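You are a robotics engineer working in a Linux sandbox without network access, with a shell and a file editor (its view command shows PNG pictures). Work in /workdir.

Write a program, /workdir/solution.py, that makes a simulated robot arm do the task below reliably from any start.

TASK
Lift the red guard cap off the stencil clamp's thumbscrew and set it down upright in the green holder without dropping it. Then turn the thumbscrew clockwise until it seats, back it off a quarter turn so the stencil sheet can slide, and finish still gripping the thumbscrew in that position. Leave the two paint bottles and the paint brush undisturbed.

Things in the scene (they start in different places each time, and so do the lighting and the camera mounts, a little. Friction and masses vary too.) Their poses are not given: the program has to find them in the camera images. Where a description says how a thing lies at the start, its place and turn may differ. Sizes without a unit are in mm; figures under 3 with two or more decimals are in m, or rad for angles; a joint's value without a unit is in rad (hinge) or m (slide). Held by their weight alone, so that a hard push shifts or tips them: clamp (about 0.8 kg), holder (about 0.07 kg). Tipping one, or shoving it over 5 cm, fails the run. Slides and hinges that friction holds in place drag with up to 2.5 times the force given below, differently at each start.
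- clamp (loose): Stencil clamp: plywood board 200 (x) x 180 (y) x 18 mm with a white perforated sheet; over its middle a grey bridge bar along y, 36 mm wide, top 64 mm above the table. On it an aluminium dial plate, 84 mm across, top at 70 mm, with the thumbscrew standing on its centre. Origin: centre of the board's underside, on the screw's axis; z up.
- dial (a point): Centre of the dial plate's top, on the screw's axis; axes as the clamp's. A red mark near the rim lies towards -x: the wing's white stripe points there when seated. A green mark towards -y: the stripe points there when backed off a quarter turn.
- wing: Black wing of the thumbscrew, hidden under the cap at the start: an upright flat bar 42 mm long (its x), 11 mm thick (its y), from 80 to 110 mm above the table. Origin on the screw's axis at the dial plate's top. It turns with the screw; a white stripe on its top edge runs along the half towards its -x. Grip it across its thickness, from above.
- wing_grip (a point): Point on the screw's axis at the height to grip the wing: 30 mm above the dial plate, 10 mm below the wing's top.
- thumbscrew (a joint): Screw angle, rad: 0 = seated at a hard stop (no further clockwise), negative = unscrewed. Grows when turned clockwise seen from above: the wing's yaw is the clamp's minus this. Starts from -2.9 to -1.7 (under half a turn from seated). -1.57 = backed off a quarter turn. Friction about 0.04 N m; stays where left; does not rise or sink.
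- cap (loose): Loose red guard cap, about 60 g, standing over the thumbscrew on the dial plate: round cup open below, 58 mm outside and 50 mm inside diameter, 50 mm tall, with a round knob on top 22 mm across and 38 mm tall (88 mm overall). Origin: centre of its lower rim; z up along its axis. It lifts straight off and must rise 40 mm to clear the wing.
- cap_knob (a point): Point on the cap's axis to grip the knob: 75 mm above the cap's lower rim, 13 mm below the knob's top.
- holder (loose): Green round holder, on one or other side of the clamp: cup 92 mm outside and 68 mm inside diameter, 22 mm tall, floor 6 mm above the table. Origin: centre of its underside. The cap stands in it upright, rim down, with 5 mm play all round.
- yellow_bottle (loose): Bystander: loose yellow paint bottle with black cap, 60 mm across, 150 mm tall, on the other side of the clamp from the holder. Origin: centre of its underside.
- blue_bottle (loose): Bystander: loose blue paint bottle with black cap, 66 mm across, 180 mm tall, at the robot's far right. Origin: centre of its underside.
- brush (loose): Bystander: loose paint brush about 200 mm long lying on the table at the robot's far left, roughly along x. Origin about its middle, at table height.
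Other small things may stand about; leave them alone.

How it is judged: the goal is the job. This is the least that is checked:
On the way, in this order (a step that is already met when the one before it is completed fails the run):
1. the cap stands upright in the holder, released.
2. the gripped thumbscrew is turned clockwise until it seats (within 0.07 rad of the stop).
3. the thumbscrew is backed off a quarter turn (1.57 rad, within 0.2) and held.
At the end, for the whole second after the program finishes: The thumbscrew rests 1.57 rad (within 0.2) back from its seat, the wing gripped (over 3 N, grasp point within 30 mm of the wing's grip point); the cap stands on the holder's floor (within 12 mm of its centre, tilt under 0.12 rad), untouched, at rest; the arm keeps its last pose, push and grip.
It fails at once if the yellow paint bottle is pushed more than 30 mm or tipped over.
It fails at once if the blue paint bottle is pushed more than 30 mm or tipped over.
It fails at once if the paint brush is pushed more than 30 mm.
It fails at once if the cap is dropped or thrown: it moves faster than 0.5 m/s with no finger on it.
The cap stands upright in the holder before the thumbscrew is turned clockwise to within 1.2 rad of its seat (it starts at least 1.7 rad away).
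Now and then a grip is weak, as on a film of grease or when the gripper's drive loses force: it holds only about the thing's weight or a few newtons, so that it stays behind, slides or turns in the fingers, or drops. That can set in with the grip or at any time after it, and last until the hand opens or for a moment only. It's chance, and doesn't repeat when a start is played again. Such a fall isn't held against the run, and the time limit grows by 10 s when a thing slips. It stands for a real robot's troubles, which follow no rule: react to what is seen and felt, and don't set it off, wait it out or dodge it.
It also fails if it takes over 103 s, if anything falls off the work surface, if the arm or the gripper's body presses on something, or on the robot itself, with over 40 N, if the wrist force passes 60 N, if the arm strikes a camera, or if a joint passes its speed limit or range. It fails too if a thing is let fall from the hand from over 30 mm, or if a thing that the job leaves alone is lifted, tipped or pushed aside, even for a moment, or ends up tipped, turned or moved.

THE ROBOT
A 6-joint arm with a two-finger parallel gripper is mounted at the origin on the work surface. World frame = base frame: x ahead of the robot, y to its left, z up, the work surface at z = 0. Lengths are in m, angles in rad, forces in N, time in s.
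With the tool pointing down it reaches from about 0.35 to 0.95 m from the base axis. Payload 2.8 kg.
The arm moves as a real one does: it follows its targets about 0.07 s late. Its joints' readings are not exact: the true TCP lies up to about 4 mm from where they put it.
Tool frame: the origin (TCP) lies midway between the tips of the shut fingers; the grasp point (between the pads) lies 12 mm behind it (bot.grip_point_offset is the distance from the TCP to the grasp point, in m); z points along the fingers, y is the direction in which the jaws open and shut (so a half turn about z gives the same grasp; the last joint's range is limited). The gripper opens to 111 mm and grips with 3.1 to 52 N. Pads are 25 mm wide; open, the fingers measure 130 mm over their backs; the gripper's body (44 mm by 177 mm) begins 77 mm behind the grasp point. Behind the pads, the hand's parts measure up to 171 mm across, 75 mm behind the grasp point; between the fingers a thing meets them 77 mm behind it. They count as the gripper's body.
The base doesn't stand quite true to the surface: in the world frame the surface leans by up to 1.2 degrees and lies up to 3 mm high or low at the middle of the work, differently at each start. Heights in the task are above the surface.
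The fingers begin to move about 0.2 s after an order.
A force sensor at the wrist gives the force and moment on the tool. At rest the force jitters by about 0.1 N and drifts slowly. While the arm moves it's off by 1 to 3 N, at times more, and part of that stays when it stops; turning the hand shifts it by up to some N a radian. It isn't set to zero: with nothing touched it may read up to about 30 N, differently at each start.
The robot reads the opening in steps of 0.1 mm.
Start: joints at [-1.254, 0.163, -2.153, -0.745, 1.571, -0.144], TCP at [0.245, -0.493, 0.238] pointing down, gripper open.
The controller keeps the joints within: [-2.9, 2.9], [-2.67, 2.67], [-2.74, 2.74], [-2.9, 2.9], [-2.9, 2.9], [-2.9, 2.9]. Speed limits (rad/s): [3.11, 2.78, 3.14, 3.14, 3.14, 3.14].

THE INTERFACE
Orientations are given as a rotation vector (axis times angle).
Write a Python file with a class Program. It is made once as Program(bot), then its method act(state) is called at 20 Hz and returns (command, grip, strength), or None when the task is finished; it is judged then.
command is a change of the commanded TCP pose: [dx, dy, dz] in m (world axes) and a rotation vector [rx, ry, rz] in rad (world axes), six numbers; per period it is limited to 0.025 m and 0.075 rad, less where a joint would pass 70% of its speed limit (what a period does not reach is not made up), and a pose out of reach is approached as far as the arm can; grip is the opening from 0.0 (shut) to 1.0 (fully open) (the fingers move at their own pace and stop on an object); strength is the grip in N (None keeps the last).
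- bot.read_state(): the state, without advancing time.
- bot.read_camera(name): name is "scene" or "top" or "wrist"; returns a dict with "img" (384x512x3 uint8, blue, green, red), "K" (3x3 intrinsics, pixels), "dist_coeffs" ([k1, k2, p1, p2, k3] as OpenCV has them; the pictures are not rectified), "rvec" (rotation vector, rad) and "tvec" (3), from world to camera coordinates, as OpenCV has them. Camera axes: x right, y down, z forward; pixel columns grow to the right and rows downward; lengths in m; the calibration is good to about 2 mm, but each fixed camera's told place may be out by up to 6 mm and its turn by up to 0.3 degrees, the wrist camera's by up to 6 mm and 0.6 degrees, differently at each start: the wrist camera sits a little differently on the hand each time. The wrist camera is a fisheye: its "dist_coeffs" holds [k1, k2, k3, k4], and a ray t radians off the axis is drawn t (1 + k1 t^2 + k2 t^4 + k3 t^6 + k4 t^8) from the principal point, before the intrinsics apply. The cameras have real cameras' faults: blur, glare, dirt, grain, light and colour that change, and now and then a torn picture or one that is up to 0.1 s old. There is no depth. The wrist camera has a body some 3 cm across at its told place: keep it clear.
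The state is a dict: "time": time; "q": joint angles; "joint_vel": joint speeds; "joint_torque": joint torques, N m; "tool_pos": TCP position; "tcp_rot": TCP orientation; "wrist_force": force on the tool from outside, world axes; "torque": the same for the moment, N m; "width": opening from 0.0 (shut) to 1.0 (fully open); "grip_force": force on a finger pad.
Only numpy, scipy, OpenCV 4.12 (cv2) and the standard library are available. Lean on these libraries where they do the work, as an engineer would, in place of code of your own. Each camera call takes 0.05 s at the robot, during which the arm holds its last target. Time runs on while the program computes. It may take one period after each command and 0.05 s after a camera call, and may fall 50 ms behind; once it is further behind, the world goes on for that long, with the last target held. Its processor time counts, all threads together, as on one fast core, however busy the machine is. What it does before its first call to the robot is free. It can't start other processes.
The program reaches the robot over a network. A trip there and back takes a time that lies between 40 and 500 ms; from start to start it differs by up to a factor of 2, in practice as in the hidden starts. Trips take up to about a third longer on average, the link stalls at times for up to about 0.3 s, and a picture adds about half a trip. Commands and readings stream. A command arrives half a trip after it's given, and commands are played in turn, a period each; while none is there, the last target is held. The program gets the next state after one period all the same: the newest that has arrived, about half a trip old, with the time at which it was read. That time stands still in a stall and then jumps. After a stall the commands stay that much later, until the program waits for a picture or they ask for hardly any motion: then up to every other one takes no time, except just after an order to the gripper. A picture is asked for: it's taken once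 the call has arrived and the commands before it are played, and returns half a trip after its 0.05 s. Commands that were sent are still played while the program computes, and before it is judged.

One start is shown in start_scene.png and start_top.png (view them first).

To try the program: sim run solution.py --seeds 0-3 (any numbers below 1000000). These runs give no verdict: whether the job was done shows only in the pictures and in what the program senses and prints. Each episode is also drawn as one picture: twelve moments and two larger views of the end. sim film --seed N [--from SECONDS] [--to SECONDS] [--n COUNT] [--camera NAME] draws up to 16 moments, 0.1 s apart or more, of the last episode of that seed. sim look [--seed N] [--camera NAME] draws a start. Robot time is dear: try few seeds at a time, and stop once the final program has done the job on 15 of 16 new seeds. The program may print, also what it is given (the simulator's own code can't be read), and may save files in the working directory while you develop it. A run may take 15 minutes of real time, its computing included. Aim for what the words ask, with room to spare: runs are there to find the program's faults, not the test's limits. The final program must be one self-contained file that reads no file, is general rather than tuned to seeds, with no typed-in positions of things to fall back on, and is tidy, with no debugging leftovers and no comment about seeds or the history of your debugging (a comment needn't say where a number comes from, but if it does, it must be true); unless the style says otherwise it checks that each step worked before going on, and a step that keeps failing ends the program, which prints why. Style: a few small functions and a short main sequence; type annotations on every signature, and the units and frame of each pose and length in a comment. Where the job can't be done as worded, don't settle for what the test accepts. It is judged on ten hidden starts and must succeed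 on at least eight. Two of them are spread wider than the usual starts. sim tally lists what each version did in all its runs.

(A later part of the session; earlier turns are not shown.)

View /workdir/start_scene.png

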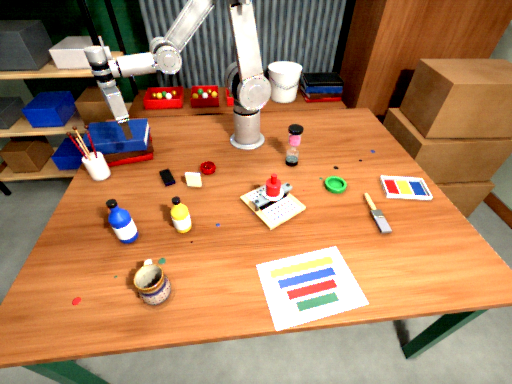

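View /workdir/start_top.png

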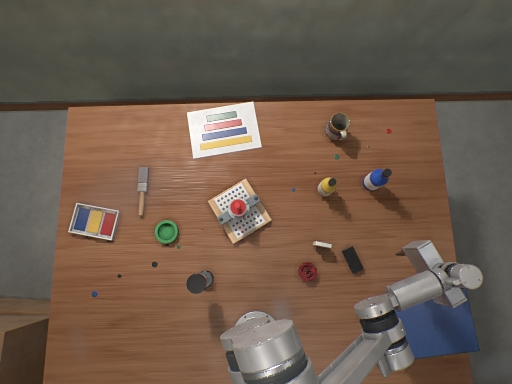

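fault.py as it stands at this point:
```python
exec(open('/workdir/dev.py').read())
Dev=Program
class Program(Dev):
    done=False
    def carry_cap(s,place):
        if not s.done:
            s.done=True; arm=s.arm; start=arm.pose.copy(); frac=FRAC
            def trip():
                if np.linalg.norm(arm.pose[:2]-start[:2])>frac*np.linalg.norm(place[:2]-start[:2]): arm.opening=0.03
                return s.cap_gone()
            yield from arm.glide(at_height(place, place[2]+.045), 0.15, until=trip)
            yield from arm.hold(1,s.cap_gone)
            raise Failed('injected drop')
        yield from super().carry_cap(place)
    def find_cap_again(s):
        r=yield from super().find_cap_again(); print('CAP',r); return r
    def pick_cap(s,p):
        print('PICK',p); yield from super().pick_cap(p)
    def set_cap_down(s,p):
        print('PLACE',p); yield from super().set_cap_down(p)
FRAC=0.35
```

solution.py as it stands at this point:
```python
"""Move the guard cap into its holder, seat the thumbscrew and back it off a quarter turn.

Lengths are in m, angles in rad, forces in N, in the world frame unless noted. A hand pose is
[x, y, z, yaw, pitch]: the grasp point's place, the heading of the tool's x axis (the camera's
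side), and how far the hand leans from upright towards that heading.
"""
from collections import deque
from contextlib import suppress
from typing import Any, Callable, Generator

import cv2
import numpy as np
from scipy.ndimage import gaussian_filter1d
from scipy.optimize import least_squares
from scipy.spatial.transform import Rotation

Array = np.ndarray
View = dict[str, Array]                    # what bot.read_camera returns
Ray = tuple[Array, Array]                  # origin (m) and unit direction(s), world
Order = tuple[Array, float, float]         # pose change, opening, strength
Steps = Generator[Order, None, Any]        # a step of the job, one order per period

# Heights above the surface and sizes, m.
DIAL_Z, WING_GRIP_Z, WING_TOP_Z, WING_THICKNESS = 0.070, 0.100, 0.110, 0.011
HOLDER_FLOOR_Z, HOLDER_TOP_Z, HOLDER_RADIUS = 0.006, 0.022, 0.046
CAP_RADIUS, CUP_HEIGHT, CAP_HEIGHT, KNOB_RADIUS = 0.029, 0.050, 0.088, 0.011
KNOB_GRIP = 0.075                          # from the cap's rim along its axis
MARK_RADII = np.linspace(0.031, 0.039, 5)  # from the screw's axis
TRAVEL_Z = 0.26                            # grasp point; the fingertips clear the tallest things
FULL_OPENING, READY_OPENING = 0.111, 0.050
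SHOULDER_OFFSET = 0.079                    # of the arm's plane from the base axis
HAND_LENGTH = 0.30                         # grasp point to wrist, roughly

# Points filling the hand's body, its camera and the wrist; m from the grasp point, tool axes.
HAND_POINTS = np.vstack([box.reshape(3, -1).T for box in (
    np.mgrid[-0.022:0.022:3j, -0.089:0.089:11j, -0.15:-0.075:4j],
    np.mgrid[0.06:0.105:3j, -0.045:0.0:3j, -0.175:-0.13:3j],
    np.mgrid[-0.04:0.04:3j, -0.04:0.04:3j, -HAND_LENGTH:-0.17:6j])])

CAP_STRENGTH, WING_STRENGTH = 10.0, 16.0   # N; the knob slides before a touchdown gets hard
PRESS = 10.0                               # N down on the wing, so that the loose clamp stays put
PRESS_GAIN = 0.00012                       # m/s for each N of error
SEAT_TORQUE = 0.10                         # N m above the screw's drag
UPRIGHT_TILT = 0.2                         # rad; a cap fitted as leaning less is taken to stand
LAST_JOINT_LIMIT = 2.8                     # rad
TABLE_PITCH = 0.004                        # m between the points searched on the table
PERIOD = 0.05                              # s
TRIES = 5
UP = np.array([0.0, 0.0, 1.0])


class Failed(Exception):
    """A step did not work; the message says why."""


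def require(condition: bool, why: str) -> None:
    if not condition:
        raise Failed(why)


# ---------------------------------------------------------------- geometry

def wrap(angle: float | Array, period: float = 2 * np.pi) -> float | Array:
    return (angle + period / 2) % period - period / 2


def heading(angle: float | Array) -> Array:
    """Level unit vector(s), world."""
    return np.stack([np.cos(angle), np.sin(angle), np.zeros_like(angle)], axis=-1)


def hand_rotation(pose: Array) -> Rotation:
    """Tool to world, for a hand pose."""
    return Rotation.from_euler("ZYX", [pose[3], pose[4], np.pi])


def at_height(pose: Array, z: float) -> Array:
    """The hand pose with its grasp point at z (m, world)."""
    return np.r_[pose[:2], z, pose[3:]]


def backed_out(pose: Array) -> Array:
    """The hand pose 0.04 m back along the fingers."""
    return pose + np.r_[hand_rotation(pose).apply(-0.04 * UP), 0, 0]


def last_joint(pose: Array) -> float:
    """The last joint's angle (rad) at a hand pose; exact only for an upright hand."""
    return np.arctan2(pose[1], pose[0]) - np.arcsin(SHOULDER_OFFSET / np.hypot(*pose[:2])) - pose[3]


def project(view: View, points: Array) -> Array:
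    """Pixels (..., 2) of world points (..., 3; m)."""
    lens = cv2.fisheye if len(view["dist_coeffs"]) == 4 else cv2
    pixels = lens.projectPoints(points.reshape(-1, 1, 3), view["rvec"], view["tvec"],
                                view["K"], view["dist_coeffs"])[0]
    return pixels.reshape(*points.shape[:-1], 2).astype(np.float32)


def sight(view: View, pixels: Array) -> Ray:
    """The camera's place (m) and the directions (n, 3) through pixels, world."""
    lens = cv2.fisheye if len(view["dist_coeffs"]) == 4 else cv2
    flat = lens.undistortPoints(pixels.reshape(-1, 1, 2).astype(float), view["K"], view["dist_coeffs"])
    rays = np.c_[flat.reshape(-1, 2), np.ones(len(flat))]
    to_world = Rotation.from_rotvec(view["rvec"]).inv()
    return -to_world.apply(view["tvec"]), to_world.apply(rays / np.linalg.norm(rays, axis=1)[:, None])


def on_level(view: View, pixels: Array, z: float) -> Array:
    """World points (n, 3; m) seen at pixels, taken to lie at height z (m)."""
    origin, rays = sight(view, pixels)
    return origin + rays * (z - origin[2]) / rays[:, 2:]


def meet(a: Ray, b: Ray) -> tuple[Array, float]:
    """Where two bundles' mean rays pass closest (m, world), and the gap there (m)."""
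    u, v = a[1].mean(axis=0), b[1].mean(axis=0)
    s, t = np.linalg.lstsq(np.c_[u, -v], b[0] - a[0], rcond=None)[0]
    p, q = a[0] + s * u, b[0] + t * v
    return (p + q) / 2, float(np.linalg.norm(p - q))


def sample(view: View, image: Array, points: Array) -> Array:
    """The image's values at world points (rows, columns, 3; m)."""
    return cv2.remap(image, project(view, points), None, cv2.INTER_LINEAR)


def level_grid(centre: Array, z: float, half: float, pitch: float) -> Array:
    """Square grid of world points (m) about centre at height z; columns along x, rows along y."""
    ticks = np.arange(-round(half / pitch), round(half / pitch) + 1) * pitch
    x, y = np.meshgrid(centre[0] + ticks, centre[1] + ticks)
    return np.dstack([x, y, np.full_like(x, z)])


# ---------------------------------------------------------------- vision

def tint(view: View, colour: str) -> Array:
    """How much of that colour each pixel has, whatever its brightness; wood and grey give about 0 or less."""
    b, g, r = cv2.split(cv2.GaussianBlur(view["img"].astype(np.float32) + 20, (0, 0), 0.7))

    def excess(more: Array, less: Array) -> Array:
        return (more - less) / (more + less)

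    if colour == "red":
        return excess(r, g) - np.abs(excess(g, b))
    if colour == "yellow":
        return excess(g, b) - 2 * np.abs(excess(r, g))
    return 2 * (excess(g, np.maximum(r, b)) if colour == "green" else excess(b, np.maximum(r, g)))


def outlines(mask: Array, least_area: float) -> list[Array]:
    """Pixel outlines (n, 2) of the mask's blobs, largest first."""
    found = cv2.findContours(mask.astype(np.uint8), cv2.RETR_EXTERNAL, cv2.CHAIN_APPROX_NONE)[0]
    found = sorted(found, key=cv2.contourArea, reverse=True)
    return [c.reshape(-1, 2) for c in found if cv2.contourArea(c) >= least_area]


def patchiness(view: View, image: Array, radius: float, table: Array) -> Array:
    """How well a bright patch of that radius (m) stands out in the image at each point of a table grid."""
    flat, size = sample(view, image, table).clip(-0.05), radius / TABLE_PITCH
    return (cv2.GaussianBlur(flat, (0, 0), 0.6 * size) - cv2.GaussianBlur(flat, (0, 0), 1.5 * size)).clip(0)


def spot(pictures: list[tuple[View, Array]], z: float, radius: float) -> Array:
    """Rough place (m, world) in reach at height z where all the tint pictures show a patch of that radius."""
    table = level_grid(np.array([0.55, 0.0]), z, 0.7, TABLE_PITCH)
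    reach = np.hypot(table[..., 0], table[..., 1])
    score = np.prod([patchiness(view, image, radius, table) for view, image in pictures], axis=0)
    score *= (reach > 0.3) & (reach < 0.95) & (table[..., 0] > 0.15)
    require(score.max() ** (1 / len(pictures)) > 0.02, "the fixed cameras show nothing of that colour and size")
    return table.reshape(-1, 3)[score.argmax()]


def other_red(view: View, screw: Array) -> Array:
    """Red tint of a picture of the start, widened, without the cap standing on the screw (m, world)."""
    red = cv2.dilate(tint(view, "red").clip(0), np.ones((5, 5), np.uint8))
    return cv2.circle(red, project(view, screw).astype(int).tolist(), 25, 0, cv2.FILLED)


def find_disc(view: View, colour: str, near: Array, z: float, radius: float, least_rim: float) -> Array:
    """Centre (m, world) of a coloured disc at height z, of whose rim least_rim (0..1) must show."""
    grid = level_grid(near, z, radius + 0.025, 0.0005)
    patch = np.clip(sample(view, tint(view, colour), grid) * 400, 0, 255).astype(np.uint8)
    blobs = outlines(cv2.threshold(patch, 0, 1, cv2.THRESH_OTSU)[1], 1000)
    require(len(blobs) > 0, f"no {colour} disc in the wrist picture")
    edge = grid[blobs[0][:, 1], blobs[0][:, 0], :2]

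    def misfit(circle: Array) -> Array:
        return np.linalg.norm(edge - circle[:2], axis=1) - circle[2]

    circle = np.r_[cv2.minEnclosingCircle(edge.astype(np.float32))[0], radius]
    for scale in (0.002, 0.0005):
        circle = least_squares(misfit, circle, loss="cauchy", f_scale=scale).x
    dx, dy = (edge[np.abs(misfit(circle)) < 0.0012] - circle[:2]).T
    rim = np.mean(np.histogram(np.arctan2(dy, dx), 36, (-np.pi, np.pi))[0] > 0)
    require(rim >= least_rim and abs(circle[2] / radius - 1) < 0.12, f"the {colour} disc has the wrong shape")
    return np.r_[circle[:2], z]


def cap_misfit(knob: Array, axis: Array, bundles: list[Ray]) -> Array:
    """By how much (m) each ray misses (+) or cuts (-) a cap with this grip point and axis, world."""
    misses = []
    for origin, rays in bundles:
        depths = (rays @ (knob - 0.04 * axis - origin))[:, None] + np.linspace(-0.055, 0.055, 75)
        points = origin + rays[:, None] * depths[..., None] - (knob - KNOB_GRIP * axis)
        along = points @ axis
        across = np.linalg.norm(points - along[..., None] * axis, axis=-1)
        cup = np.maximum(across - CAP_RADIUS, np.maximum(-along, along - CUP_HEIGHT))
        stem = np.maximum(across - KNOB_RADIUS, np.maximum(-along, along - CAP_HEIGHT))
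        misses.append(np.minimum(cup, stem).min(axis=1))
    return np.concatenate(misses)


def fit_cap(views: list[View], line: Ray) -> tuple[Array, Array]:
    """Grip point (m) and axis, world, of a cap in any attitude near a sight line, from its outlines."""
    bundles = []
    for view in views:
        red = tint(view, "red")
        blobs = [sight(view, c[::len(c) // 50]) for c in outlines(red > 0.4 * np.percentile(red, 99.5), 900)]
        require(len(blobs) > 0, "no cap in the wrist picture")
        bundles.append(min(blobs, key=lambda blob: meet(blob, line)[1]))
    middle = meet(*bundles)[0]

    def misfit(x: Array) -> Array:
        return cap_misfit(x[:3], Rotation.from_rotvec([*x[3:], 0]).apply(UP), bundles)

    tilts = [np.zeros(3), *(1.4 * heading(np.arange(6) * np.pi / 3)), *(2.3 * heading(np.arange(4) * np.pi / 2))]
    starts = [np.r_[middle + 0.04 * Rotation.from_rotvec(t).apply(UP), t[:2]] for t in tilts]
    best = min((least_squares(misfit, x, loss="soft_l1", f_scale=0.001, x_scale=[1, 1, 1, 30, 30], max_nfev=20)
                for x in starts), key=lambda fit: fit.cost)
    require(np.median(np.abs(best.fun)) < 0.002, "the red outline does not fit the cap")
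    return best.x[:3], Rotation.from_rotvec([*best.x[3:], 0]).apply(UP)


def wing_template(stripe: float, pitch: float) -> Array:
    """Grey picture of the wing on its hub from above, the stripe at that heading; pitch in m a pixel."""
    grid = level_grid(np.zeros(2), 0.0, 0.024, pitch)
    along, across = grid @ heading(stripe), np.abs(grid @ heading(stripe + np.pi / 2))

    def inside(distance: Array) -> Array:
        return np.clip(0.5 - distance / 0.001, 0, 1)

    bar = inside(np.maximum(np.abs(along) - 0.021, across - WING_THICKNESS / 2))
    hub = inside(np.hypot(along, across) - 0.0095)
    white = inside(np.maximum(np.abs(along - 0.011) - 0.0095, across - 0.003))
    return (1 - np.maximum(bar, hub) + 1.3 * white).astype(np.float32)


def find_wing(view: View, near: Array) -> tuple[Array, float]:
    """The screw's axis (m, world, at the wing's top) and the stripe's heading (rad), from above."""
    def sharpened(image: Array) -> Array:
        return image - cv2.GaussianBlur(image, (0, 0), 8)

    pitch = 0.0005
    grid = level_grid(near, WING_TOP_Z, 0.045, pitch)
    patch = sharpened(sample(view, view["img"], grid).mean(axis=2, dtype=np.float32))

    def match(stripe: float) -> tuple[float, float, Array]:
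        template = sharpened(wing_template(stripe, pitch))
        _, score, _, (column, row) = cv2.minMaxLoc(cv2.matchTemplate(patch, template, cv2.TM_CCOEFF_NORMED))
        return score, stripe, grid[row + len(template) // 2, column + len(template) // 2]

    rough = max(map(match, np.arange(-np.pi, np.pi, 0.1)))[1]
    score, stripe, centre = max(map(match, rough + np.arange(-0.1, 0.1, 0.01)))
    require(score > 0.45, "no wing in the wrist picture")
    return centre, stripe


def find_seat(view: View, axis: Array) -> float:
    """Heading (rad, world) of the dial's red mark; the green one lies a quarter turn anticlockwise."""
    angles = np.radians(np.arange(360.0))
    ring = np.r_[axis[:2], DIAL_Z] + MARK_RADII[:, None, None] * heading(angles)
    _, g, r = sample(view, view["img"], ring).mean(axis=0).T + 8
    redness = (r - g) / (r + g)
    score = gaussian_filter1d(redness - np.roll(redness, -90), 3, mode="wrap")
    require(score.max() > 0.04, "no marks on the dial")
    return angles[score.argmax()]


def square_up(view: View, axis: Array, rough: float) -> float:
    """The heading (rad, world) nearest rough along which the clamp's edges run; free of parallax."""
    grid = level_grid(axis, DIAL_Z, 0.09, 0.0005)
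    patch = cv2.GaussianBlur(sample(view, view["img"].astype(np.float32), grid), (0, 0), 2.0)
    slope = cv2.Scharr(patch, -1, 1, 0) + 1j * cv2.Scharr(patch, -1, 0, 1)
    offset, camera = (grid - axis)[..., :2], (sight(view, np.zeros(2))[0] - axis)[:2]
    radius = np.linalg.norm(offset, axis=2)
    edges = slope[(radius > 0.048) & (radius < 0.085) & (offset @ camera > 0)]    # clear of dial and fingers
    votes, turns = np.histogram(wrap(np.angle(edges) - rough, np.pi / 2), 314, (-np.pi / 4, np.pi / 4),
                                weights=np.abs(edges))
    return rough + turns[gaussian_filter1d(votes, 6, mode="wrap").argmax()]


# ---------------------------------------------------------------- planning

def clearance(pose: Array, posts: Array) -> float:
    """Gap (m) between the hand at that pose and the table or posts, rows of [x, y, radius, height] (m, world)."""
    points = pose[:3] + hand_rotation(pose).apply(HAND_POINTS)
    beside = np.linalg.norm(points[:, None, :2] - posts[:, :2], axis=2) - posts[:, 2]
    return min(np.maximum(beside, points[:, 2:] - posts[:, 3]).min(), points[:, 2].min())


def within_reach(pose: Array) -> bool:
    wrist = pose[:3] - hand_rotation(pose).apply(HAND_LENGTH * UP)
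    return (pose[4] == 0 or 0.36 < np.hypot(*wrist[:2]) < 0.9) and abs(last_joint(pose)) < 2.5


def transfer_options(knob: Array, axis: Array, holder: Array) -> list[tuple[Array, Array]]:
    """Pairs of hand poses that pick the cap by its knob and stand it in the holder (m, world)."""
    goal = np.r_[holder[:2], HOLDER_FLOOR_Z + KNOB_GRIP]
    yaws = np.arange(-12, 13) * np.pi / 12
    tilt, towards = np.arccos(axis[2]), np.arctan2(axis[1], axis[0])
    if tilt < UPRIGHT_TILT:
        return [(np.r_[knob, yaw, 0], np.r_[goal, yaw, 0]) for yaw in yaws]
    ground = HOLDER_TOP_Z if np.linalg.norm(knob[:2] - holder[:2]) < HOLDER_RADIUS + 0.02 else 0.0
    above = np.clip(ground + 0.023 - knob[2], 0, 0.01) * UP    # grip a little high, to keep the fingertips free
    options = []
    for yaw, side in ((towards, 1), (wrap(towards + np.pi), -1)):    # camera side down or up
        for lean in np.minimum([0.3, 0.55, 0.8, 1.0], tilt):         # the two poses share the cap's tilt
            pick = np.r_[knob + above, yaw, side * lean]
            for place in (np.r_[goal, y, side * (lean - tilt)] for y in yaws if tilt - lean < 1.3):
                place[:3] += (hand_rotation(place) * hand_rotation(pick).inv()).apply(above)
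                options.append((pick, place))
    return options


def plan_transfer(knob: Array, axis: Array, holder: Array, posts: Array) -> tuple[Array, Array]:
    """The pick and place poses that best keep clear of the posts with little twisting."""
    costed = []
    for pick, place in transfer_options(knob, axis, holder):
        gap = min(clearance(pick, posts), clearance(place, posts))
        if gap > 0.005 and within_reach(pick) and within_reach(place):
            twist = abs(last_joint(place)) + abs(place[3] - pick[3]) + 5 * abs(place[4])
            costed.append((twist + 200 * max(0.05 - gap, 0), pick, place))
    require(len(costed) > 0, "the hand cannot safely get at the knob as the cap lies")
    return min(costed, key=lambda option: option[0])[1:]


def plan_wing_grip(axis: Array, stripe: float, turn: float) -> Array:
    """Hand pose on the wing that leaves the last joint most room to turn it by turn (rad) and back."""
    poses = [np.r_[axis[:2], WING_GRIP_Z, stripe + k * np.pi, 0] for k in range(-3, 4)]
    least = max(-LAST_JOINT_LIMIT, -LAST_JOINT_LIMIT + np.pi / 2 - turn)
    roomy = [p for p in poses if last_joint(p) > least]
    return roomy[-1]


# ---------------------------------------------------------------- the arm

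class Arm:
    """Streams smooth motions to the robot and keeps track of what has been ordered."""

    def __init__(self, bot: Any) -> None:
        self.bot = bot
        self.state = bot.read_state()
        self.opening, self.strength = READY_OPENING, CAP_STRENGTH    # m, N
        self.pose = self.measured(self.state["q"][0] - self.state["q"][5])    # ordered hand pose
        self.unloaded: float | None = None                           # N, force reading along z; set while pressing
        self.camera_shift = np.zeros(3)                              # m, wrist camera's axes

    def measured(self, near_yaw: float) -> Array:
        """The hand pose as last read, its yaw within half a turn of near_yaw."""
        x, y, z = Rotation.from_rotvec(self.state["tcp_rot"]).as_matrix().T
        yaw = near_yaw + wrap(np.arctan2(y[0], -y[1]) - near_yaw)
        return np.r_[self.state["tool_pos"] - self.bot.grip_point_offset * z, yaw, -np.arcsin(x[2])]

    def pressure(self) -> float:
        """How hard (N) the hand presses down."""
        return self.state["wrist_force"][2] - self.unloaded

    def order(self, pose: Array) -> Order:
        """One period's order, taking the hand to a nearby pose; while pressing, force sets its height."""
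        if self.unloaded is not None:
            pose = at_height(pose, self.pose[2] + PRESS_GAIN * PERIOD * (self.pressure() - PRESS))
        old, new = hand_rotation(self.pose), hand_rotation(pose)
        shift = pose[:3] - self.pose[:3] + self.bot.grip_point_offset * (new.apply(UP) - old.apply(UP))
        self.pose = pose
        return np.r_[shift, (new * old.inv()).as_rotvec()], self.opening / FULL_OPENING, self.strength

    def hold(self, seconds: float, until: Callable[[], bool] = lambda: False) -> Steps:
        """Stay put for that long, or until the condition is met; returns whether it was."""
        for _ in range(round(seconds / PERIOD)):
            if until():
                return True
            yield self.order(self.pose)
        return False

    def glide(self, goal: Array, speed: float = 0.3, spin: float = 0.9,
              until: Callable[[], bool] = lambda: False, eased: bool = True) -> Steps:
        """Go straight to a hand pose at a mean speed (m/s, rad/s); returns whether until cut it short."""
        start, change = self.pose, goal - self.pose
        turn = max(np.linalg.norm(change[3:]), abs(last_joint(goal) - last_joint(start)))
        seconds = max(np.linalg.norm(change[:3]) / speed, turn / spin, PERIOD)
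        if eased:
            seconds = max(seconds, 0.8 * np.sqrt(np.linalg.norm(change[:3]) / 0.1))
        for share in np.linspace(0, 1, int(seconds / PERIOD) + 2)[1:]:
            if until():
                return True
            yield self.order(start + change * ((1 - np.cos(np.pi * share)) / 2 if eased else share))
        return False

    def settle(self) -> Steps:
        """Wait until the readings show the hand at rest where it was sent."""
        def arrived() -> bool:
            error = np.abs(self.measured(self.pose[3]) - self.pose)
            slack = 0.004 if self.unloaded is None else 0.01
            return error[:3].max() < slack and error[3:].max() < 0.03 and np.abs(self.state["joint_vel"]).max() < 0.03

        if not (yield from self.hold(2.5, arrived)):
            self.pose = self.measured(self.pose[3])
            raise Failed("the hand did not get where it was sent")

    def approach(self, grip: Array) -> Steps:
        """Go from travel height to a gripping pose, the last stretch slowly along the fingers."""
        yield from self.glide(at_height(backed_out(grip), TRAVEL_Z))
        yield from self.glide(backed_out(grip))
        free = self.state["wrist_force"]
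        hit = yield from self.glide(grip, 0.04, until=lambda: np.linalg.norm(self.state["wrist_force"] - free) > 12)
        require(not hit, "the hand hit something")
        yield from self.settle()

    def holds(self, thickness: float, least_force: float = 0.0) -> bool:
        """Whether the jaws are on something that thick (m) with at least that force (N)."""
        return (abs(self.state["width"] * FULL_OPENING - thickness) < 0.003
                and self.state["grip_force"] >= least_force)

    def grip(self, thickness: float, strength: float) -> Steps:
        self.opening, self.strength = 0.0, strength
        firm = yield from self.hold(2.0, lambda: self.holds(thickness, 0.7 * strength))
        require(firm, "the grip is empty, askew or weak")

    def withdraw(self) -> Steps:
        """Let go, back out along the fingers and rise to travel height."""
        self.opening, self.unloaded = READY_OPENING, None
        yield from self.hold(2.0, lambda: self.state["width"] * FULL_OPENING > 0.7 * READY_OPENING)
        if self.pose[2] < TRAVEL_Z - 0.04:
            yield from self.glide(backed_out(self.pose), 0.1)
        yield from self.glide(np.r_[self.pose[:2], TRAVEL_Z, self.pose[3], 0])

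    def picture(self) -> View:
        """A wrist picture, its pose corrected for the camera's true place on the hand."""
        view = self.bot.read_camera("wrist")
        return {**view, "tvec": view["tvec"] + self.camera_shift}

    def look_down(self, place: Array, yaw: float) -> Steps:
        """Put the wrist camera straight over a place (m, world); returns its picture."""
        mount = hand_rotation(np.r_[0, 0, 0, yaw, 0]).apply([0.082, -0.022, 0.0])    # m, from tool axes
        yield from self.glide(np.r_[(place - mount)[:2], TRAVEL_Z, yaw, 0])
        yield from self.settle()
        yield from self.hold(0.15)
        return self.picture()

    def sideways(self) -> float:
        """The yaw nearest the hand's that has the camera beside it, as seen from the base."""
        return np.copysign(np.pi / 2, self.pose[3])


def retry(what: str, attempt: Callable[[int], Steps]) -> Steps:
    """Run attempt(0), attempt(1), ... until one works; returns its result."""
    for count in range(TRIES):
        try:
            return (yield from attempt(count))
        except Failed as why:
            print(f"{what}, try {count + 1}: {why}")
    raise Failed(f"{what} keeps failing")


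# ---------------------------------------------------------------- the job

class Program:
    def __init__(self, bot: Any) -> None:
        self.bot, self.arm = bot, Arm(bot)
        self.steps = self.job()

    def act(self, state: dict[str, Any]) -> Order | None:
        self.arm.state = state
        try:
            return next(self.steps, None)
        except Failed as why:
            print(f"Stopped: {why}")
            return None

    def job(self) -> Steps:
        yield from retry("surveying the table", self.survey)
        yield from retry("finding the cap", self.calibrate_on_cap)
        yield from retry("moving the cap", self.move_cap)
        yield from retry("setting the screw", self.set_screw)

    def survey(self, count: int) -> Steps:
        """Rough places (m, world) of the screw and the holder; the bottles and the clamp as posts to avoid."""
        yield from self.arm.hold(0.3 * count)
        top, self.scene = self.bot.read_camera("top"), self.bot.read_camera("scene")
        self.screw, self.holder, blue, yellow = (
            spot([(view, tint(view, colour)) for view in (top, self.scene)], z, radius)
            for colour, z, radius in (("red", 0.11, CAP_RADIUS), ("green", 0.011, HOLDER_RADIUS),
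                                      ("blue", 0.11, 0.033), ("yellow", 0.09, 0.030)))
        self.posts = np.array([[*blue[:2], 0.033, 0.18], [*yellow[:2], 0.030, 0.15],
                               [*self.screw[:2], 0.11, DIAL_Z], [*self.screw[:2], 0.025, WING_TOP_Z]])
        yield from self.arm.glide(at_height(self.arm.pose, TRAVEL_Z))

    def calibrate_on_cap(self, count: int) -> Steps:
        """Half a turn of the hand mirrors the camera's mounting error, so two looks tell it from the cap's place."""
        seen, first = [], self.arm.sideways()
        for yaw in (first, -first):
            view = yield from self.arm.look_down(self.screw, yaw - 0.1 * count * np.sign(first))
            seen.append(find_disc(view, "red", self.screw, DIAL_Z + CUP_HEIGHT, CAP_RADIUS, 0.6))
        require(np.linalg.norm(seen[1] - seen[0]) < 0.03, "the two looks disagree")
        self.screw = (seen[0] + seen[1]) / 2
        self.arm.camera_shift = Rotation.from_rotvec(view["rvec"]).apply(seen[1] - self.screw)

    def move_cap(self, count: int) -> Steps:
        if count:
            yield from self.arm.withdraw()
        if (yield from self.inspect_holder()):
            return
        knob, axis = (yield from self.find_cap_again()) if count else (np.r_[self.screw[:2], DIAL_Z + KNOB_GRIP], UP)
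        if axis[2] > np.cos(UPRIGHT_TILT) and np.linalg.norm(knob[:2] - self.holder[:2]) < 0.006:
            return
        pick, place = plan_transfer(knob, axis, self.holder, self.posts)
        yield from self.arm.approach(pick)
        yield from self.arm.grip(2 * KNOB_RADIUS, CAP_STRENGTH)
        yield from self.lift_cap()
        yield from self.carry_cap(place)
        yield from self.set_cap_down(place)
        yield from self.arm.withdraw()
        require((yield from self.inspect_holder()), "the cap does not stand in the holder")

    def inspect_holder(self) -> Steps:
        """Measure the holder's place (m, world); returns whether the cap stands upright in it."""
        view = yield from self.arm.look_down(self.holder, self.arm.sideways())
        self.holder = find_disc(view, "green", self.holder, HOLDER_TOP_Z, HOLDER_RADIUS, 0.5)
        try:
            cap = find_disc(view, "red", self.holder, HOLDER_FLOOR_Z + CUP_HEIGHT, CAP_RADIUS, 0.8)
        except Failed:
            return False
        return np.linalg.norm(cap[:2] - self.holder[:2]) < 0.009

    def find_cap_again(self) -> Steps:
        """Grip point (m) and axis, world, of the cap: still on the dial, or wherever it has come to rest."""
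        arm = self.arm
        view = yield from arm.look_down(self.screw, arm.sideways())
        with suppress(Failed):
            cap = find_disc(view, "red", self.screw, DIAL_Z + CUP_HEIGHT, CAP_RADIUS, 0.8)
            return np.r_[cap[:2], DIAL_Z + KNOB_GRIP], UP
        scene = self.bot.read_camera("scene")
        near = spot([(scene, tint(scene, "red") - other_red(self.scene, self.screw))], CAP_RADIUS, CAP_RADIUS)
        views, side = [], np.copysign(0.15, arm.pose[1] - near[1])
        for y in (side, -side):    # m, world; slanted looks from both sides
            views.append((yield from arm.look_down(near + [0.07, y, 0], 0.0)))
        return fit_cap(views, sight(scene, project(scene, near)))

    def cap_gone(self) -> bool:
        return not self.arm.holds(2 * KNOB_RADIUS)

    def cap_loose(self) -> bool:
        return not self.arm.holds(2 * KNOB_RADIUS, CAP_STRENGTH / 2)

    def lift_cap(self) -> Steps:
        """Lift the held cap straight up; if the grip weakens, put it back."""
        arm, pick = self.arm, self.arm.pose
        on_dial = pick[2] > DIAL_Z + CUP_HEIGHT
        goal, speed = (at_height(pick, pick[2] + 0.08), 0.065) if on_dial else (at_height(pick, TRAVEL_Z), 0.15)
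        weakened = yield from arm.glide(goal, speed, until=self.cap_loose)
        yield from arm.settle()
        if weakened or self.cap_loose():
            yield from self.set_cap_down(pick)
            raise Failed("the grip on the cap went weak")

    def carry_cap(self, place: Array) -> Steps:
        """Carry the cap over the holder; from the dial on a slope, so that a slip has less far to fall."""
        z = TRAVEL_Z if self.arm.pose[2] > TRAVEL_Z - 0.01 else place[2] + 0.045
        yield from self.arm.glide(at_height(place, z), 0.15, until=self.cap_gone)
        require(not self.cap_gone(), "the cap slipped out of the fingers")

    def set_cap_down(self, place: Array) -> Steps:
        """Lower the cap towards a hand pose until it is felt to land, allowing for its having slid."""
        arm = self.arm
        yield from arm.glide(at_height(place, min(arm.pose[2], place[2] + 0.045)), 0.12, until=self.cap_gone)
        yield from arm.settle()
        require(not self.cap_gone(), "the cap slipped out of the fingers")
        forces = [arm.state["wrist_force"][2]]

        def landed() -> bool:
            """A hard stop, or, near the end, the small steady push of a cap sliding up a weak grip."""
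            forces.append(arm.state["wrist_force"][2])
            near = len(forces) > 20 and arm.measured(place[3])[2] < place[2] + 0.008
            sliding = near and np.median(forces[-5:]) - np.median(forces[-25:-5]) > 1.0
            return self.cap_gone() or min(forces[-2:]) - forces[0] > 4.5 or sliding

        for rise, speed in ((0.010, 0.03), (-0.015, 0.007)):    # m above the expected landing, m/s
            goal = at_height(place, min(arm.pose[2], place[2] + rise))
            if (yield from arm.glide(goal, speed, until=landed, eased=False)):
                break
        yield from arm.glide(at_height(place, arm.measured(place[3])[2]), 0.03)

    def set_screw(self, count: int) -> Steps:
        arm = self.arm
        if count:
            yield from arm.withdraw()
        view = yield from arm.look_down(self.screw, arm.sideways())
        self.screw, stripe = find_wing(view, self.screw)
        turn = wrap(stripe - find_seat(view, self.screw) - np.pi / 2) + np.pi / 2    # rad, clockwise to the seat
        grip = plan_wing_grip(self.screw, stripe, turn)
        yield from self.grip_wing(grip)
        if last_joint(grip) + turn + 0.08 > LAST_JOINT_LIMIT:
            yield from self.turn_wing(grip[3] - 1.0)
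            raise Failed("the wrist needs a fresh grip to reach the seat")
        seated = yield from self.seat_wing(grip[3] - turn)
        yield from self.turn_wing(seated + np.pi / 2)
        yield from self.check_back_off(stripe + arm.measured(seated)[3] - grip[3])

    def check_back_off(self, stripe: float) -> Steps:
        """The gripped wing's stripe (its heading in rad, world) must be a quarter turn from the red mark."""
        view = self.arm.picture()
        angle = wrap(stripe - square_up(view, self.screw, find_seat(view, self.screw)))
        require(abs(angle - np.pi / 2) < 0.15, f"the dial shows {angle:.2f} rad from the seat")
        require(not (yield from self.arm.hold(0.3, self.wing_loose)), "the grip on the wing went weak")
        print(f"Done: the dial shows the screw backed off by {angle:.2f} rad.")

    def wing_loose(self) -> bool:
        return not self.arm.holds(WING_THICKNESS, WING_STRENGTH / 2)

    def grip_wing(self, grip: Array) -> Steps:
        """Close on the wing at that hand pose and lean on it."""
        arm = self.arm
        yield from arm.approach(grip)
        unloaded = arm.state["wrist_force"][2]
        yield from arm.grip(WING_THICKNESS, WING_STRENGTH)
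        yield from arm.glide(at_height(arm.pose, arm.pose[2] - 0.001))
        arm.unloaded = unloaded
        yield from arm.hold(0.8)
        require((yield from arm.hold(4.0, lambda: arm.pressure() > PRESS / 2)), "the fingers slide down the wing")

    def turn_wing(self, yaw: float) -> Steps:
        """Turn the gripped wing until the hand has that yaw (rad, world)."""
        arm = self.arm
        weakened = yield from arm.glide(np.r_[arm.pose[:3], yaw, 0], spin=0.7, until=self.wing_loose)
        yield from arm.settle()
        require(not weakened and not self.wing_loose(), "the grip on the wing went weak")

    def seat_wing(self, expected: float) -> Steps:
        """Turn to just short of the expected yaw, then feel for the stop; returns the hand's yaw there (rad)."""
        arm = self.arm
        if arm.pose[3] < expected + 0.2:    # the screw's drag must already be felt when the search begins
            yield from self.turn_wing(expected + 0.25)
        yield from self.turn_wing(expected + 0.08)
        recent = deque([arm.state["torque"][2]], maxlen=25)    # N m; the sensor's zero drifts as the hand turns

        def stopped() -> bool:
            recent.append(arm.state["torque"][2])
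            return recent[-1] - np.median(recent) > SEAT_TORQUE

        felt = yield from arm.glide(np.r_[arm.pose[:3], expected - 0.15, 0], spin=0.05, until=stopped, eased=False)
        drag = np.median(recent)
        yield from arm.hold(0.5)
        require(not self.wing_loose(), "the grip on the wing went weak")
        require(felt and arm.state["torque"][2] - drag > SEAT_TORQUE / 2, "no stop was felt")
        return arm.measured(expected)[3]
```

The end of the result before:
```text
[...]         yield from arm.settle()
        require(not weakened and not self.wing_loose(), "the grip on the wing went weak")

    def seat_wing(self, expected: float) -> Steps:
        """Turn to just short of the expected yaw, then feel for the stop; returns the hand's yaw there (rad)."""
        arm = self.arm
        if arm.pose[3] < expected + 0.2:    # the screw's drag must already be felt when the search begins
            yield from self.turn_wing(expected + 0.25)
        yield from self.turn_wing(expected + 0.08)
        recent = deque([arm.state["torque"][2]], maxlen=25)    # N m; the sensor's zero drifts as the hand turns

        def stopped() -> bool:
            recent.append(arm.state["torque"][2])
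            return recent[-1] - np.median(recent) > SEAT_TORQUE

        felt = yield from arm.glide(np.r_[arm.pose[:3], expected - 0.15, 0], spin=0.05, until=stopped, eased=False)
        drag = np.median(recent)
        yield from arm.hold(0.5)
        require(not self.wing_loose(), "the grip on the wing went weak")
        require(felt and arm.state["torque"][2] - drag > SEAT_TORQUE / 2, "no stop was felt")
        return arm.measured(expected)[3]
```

```bash
cd /workdir; python3 - <<'E'
s=open('solution.py').read()
a=s.index('def on_level'); b=s.index('def meet')
s=s[:a]+s[b:]
s=s.replace('''class Program:
''','''class Program:
    screw: Array     # a point on the screw's axis; m, world
    holder: Array    # a point on the holder's axis; m, world
    posts: Array     # upright cylinders to keep clear of, as clearance takes them
    scene: View      # the scene camera's picture of the start

''')
s=s.replace('''    def grip(self, thickness: float, strength: float) -> Steps:
''','''    def grip(self, thickness: float, strength: float) -> Steps:
        """Close on a thing that thick (m) with that strength (N)."""
''')
s=s.replace('''    def move_cap(self, count: int) -> Steps:
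''','''    def move_cap(self, count: int) -> Steps:
        """Stand the cap in the holder; after a failed try, first find out where it is."""
''')
s=s.replace('''    def set_screw(self, count: int) -> Steps:
''','''    def set_screw(self, count: int) -> Steps:
        """Read the dial, grip the wing, seat the screw and back it off."""
''')
s=s.replace('''def within_reach(pose: Array) -> bool:
''','''def within_reach(pose: Array) -> bool:
    """Whether a hand pose leaves the wrist in the arm's range and the last joint well inside its own."""
''')
open('solution.py','w').write(s)
s=open('fault.py').read()
s=s.replace('''    def pick_cap(s,p):
        print('PICK',p); yield from super().pick_cap(p)
''','').replace("FRAC=0.35","FRAC=0.3\nLAST_JOINT_LIMIT=1.9")
open('fault.py','w').write(s)
E
sim run fault.py --seeds 17-19
```

```text
seed 17: ran (62.8 s, 0.78 s of it while the program computed)
  peaks (forces smoothed over 0.04 s; joint_speed as a share of its limit): {'wrist_N': 20.8, 'joint_speed': 0.45}
  printed:
    [0.0 survey] [1.2 look_down] [10.9 approach] [14.9 grip] [15.7 lift_cap] [17.2 carry_cap] moving the cap, try 1: injected drop
    [18.5 withdraw] [20.3 look_down] CAP (array([ 0.638 , -0.207 ,  0.0822]), array([ 0.0048, -0.0004,  1.    ]))
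    [29.7 approach] [34.0 grip] [34.7 lift_cap] [36.3 carry_cap] PLACE [ 0.6285 -0.3246  0.081   1.0472  0.    ]
    [37.2 set_cap_down] [41.3 withdraw] [43.5 look_down] [47.1 approach] [50.8 grip] [51.6 grip_wing] [52.4 turn_wing] [55.4 seat_wing] [57.9 turn_wing] [60.5 check_back_off] Done: the dial shows the screw backed off by 1.55 rad.
    [61.2 end] d/s21691_35e7.pkl shift [ 0.001  -0.0038 -0.0011]
seed 18: ran (67.53 s, 2.37 s of it while the program computed)
  peaks (forces smoothed over 0.04 s; joint_speed as a share of its limit): {'wrist_N': 3.62, 'joint_speed': 0.44}
  printed:
    [0.0 survey] [1.3 look_down] [11.3 approach] [16.8 grip] [17.6 lift_cap] [19.1 carry_cap] moving the cap, try 1: injected drop
    [20.4 withdraw] [22.2 look_down] CAP (array([ 0.506 , -0.2074,  0.0223]), array([ 0.3554, -0.8113, -0.4642]))
    moving the cap, try 2: the hand cannot safely get at the knob as the cap lies
    [31.9 withdraw] [33.0 look_down] CAP (array([ 0.5063, -0.2073,  0.0219]), array([ 0.3605, -0.8121, -0.4589]))
    moving the cap, try 3: the hand cannot safely get at the knob as the cap lies
    [43.0 withdraw] [44.0 look_down] CAP (array([ 0.5065, -0.2081,  0.0229]), array([ 0.3596, -0.8244, -0.437 ]))
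    moving the cap, try 4: the hand cannot safely get at the knob as the cap lies
    [54.0 withdraw] [55.0 look_down] CAP (array([ 0.5061, -0.2075,  0.0222]), array([ 0.3512, -0.8113, -0.4675]))
    moving the cap, try 5: the hand cannot safely get at the knob as the cap lies
    Stopped: moving the cap keeps failing
    [65.1 end] d/s21691_6fef.pkl shift [0.0021 0.0029 0.0009]
seed 19: stopped at 40.78 s: the arm or the gripper's body pressed on something with over 40 N (arm forearm on hourglass_sand_timer_near0_c1) (40.78 s, 0.74 s of it while the program computed)
  peaks (forces smoothed over 0.04 s; joint_speed as a share of its limit): {'wrist_N': 6.68, 'joint_speed': 0.7}
  printed:
    [0.0 survey] [1.3 look_down] [11.3 approach] [15.5 grip] [16.3 lift_cap] [17.9 carry_cap] moving the cap, try 1: injected drop
    [19.2 withdraw] [21.1 look_down] CAP (array([0.6118, 0.2405, 0.0208]), array([ 0.899 ,  0.1749, -0.4015]))
    [31.3 approach] [35.9 grip] [36.6 lift_cap] [38.6 carry_cap] 
seed 17 drawn, picture: /workdir/pics/film_27_17.png
seed 18 drawn, picture: /workdir/pics/film_27_18.png
seed 19 drawn, picture: /workdir/pics/film_27_19.png
3 run
```

View /workdir/pics/film_27_19.png

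View /workdir/pics/film_27_18.png

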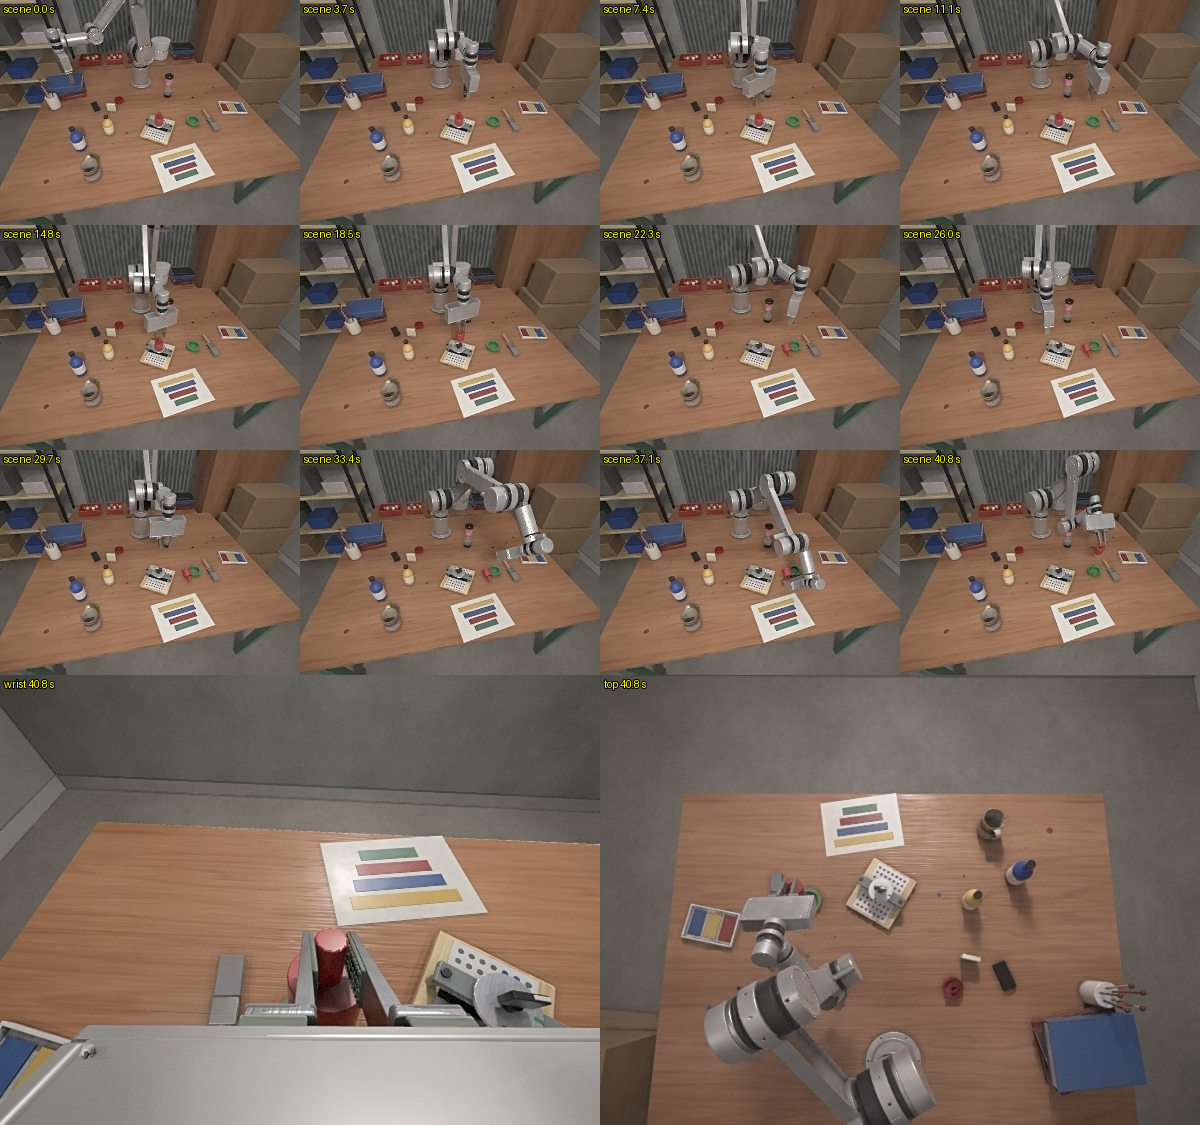

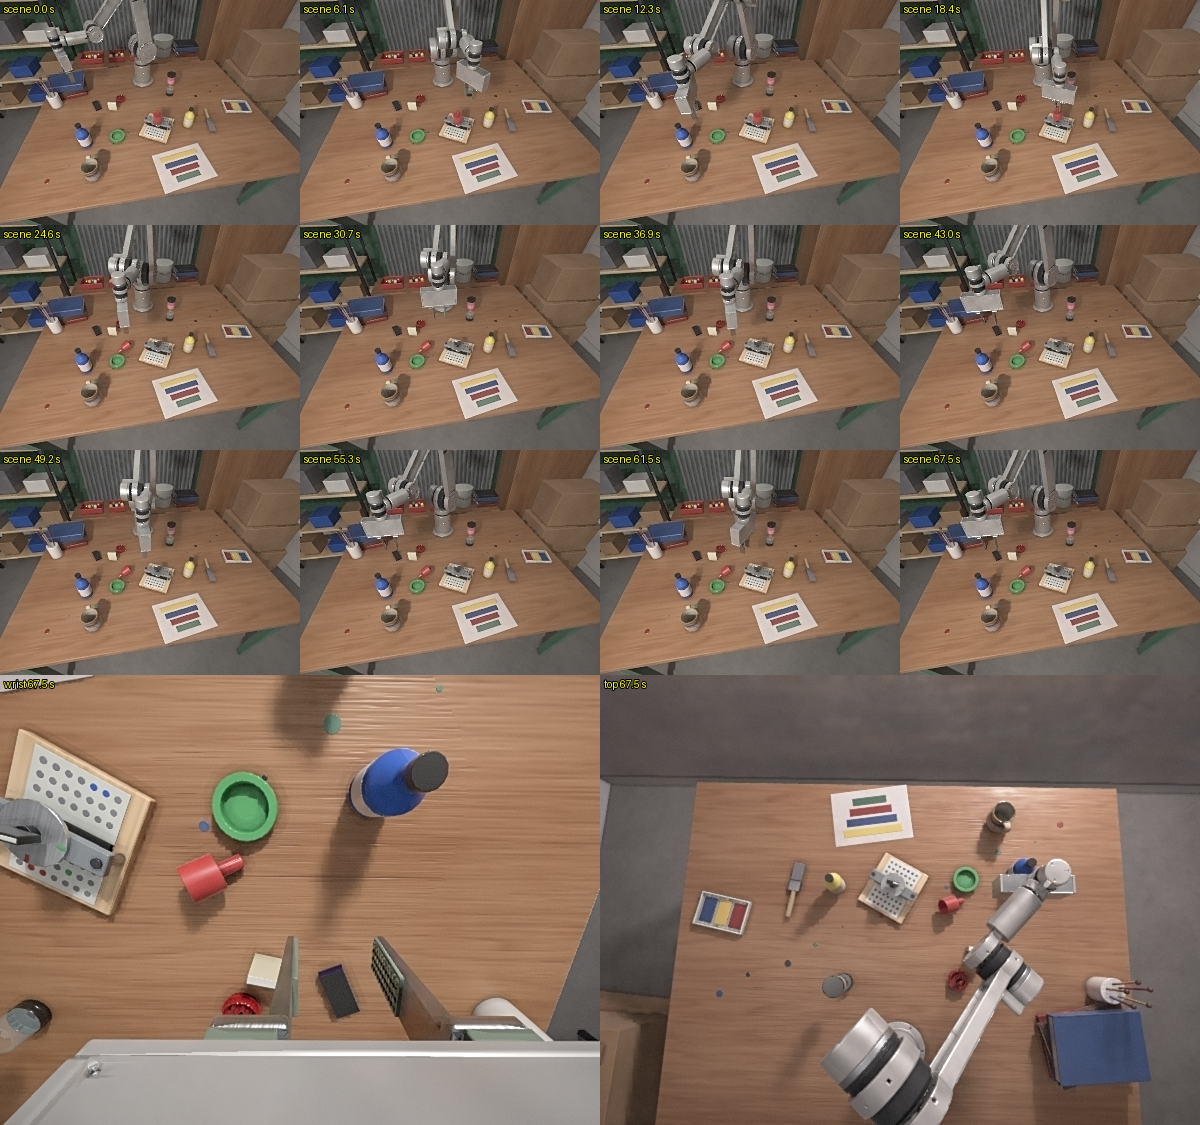

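```bash
cd /workdir; cat > t12.py <<'E'
import glob,pickle,numpy as np
from scipy.optimize import least_squares
Q=[];P=[]
for f in glob.glob('d/s2*'):
    log,_=pickle.load(open(f,'rb'))
    for t,st,p,y in log[::10]: Q.append(st['q']);P.append(st['tool_pos'])
Q=np.array(Q);P=np.array(P); q1,q2,q3,q4,q5,q6=Q.T; ph=q2-q3+q4
r=P[:,0]*np.cos(q1)+P[:,1]*np.sin(q1); t=-P[:,0]*np.sin(q1)+P[:,1]*np.cos(q1)
def res(x):
    d1,a2,a3,L,d6,o,sg=x
    return np.r_[a2*np.sin(q2)+a3*np.sin(q2-q3)+L*np.sin(ph)+d6*np.cos(ph)*np.sin(q5)-r, d1+a2*np.cos(q2)+a3*np.cos(q2-q3)+L*np.cos(ph)-d6*np.sin(ph)*np.sin(q5)-P[:,2], o+sg*np.cos(q5)-t]
f=least_squares(res,[.2,.4,.4,.15,.3,.08,0]); print(f.x.round(4),np.abs(f.fun).max())
E
python3 t12.py
```

```text
[ 0.2974  0.4162  0.3506  0.2192  0.2319  0.0791 -0.2319] 4.440892098500626e-16
```

```bash
cd /workdir; python3 - <<'E'
s=open('solution.py').read()
s=s.replace('''SHOULDER_OFFSET = 0.079                    # of the arm's plane from the base axis
HAND_LENGTH = 0.30                         # grasp point to wrist, roughly
''','''
# The arm, m.
SHOULDER_Z, SHOULDER_OFFSET = 0.297, 0.079    # its height, and the offset of the arm's plane from the base axis
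WRIST_LINK, HAND_LENGTH = 0.219, 0.220        # forearm's end to wrist, wrist to grasp point
LINK_RADIUS = 0.06
''')
s=s.replace('''# Points filling the hand's body, its camera and the wrist;''','''# Points filling the hand's body and its camera;''')
s=s.replace('''-0.175:-0.13:3j],
    np.mgrid[-0.04:0.04:3j, -0.04:0.04:3j, -HAND_LENGTH:-0.17:6j])])''','''-0.175:-0.13:3j])])''')
a=s.index('def last_joint'); b=s.index('def project')
s=s[:a]+'''def base_joint(wrist: Array) -> float:
    """The first joint's angle (rad) with the wrist at that place (m, world)."""
    return np.arctan2(wrist[1], wrist[0]) - np.arcsin(SHOULDER_OFFSET / np.hypot(*wrist[:2]))


def last_joint(pose: Array) -> float:
    """The last joint's angle (rad) at a hand pose; exact only for an upright hand."""
    return base_joint(pose[:3]) - pose[3]


def wrist_link(pose: Array) -> Array:
    """Points (m, world) along the link from the wrist to the forearm's end, at a hand pose."""
    fingers = hand_rotation(pose).apply(UP)
    wrist = pose[:3] - HAND_LENGTH * fingers
    outward = np.cross(fingers, heading(base_joint(wrist) + np.pi / 2))
    return wrist - np.linspace(0, WRIST_LINK, 8)[:, None] * outward / np.linalg.norm(outward)


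'''+s[b:]
a=s.index('def clearance'); b=s.index('def transfer_options')
s=s[:a]+'''def clearance(pose: Array, posts: Array) -> float:
    """Least gap (m) from the hand and wrist to the table or posts, rows of [x, y, radius, height] (m, world)."""
    def gap(points: Array) -> float:
        beside = np.linalg.norm(points[:, None, :2] - posts[:, :2], axis=2) - posts[:, 2]
        return min(np.maximum(beside, points[:, 2:] - posts[:, 3]).min(), points[:, 2].min())

    return min(gap(pose[:3] + hand_rotation(pose).apply(HAND_POINTS)), gap(wrist_link(pose)) - LINK_RADIUS)


def within_reach(pose: Array) -> bool:
    """Whether the arm can come down to a hand pose without dipping its forearm among the things near its base."""
    low, high = (wrist_link(p)[-1] for p in (pose, at_height(backed_out(pose), TRAVEL_Z)))
    stretch = max(np.linalg.norm(end - SHOULDER_Z * UP) for end in (low, high))    # m
    dips = low[2] < TRAVEL_Z and np.hypot(*low[:2]) < 0.4
    return stretch < 0.75 and not dips and abs(last_joint(pose)) < 2.5


'''+s[b:]
s=s.replace("turn = max(np.linalg.norm(change[3:]), abs(","turn = max(np.hypot(change[3], 1.6 * change[4]), abs(")
open('solution.py','w').write(s)
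E
cat > t13.py <<'E'
from solution import *
np.set_printoptions(precision=2, suppress=True)
posts=np.array([[.6,-.43,.033,.18],[.57,-.25,.03,.15],[.58,.09,.11,.07],[.58,.09,.025,.11]])
hol=np.r_[.56,.33,.022]
for tilt,z in((1.57,.029),(2.0,.018)):
  for h in np.arange(8)*np.pi/4:
    try: print(tilt,round(h,2),plan_transfer(np.r_[.57,.23,z]+.04*heading(h),np.sin(tilt)*heading(h)+np.cos(tilt)*UP,hol,posts))
    except Failed as e: print(tilt,round(h,2),'no')
bad=0
for x in np.arange(.32,.8,.04):
  for y in np.arange(-.45,.5,.1):
    if .35<np.hypot(x,y)<.9:
      try: plan_transfer(np.r_[x,y-.25*np.sign(y),.145],UP,np.r_[x,y,.022],np.array([[x,y-.25*np.sign(y),.11,.07]]))
      except Failed: print('fail',x,y)
E
python3 t13.py; sim run fault.py --seeds 19
```

```text
1.57 0.0 (array([0.61, 0.23, 0.03, 0.  , 0.3 ]), array([ 0.56,  0.33,  0.08, -0.79, -1.27]))
1.57 0.79 (array([0.6 , 0.26, 0.03, 0.79, 0.8 ]), array([ 0.56,  0.33,  0.08,  1.83, -0.77]))
1.57 1.57 (array([ 0.57,  0.27,  0.04, -1.57, -1.  ]), array([ 0.56,  0.32,  0.08, -1.05,  0.57]))
1.57 2.36 no
1.57 3.14 no
1.57 3.93 no
1.57 4.71 no
1.57 5.5 no
2.0 0.0 no
2.0 0.79 (array([0.6 , 0.26, 0.02, 0.79, 0.8 ]), array([ 0.56,  0.33,  0.08, -0.79, -1.2 ]))
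2.0 1.57 (array([ 0.57,  0.27,  0.03, -1.57, -1.  ]), array([0.56, 0.34, 0.08, 1.31, 1.  ]))
2.0 2.36 no
2.0 3.14 no
2.0 3.93 no
2.0 4.71 no
2.0 5.5 no
seed 19: ran (71.83 s, 0.85 s of it while the program computed)
  peaks (forces smoothed over 0.04 s; joint_speed as a share of its limit): {'wrist_N': 14.89, 'joint_speed': 0.49}
  printed:
    [0.0 survey] [1.3 look_down] [11.4 approach] [15.6 grip] [16.3 lift_cap] [17.9 carry_cap] moving the cap, try 1: injected drop
    [19.2 withdraw] [21.0 look_down] CAP (array([0.6109, 0.2455, 0.0216]), array([ 0.8579,  0.3406, -0.3847]))
    [31.1 approach] [36.2 grip] [37.0 lift_cap] [38.9 carry_cap] PLACE [ 0.5351  0.3004  0.0805 -1.0472 -1.1656]
    [42.8 set_cap_down] [45.9 withdraw] [49.2 look_down] [53.0 approach] [59.3 grip] [60.2 grip_wing] [61.1 turn_wing] [64.3 seat_wing] [66.9 turn_wing] [69.5 check_back_off] Done: the dial shows the screw backed off by 1.54 rad.
    [70.3 end] d/s21811_8d74.pkl shift [-0.0018  0.0002  0.0001]
seed 19 drawn, picture: /workdir/pics/film_28_19.png
1 run
```

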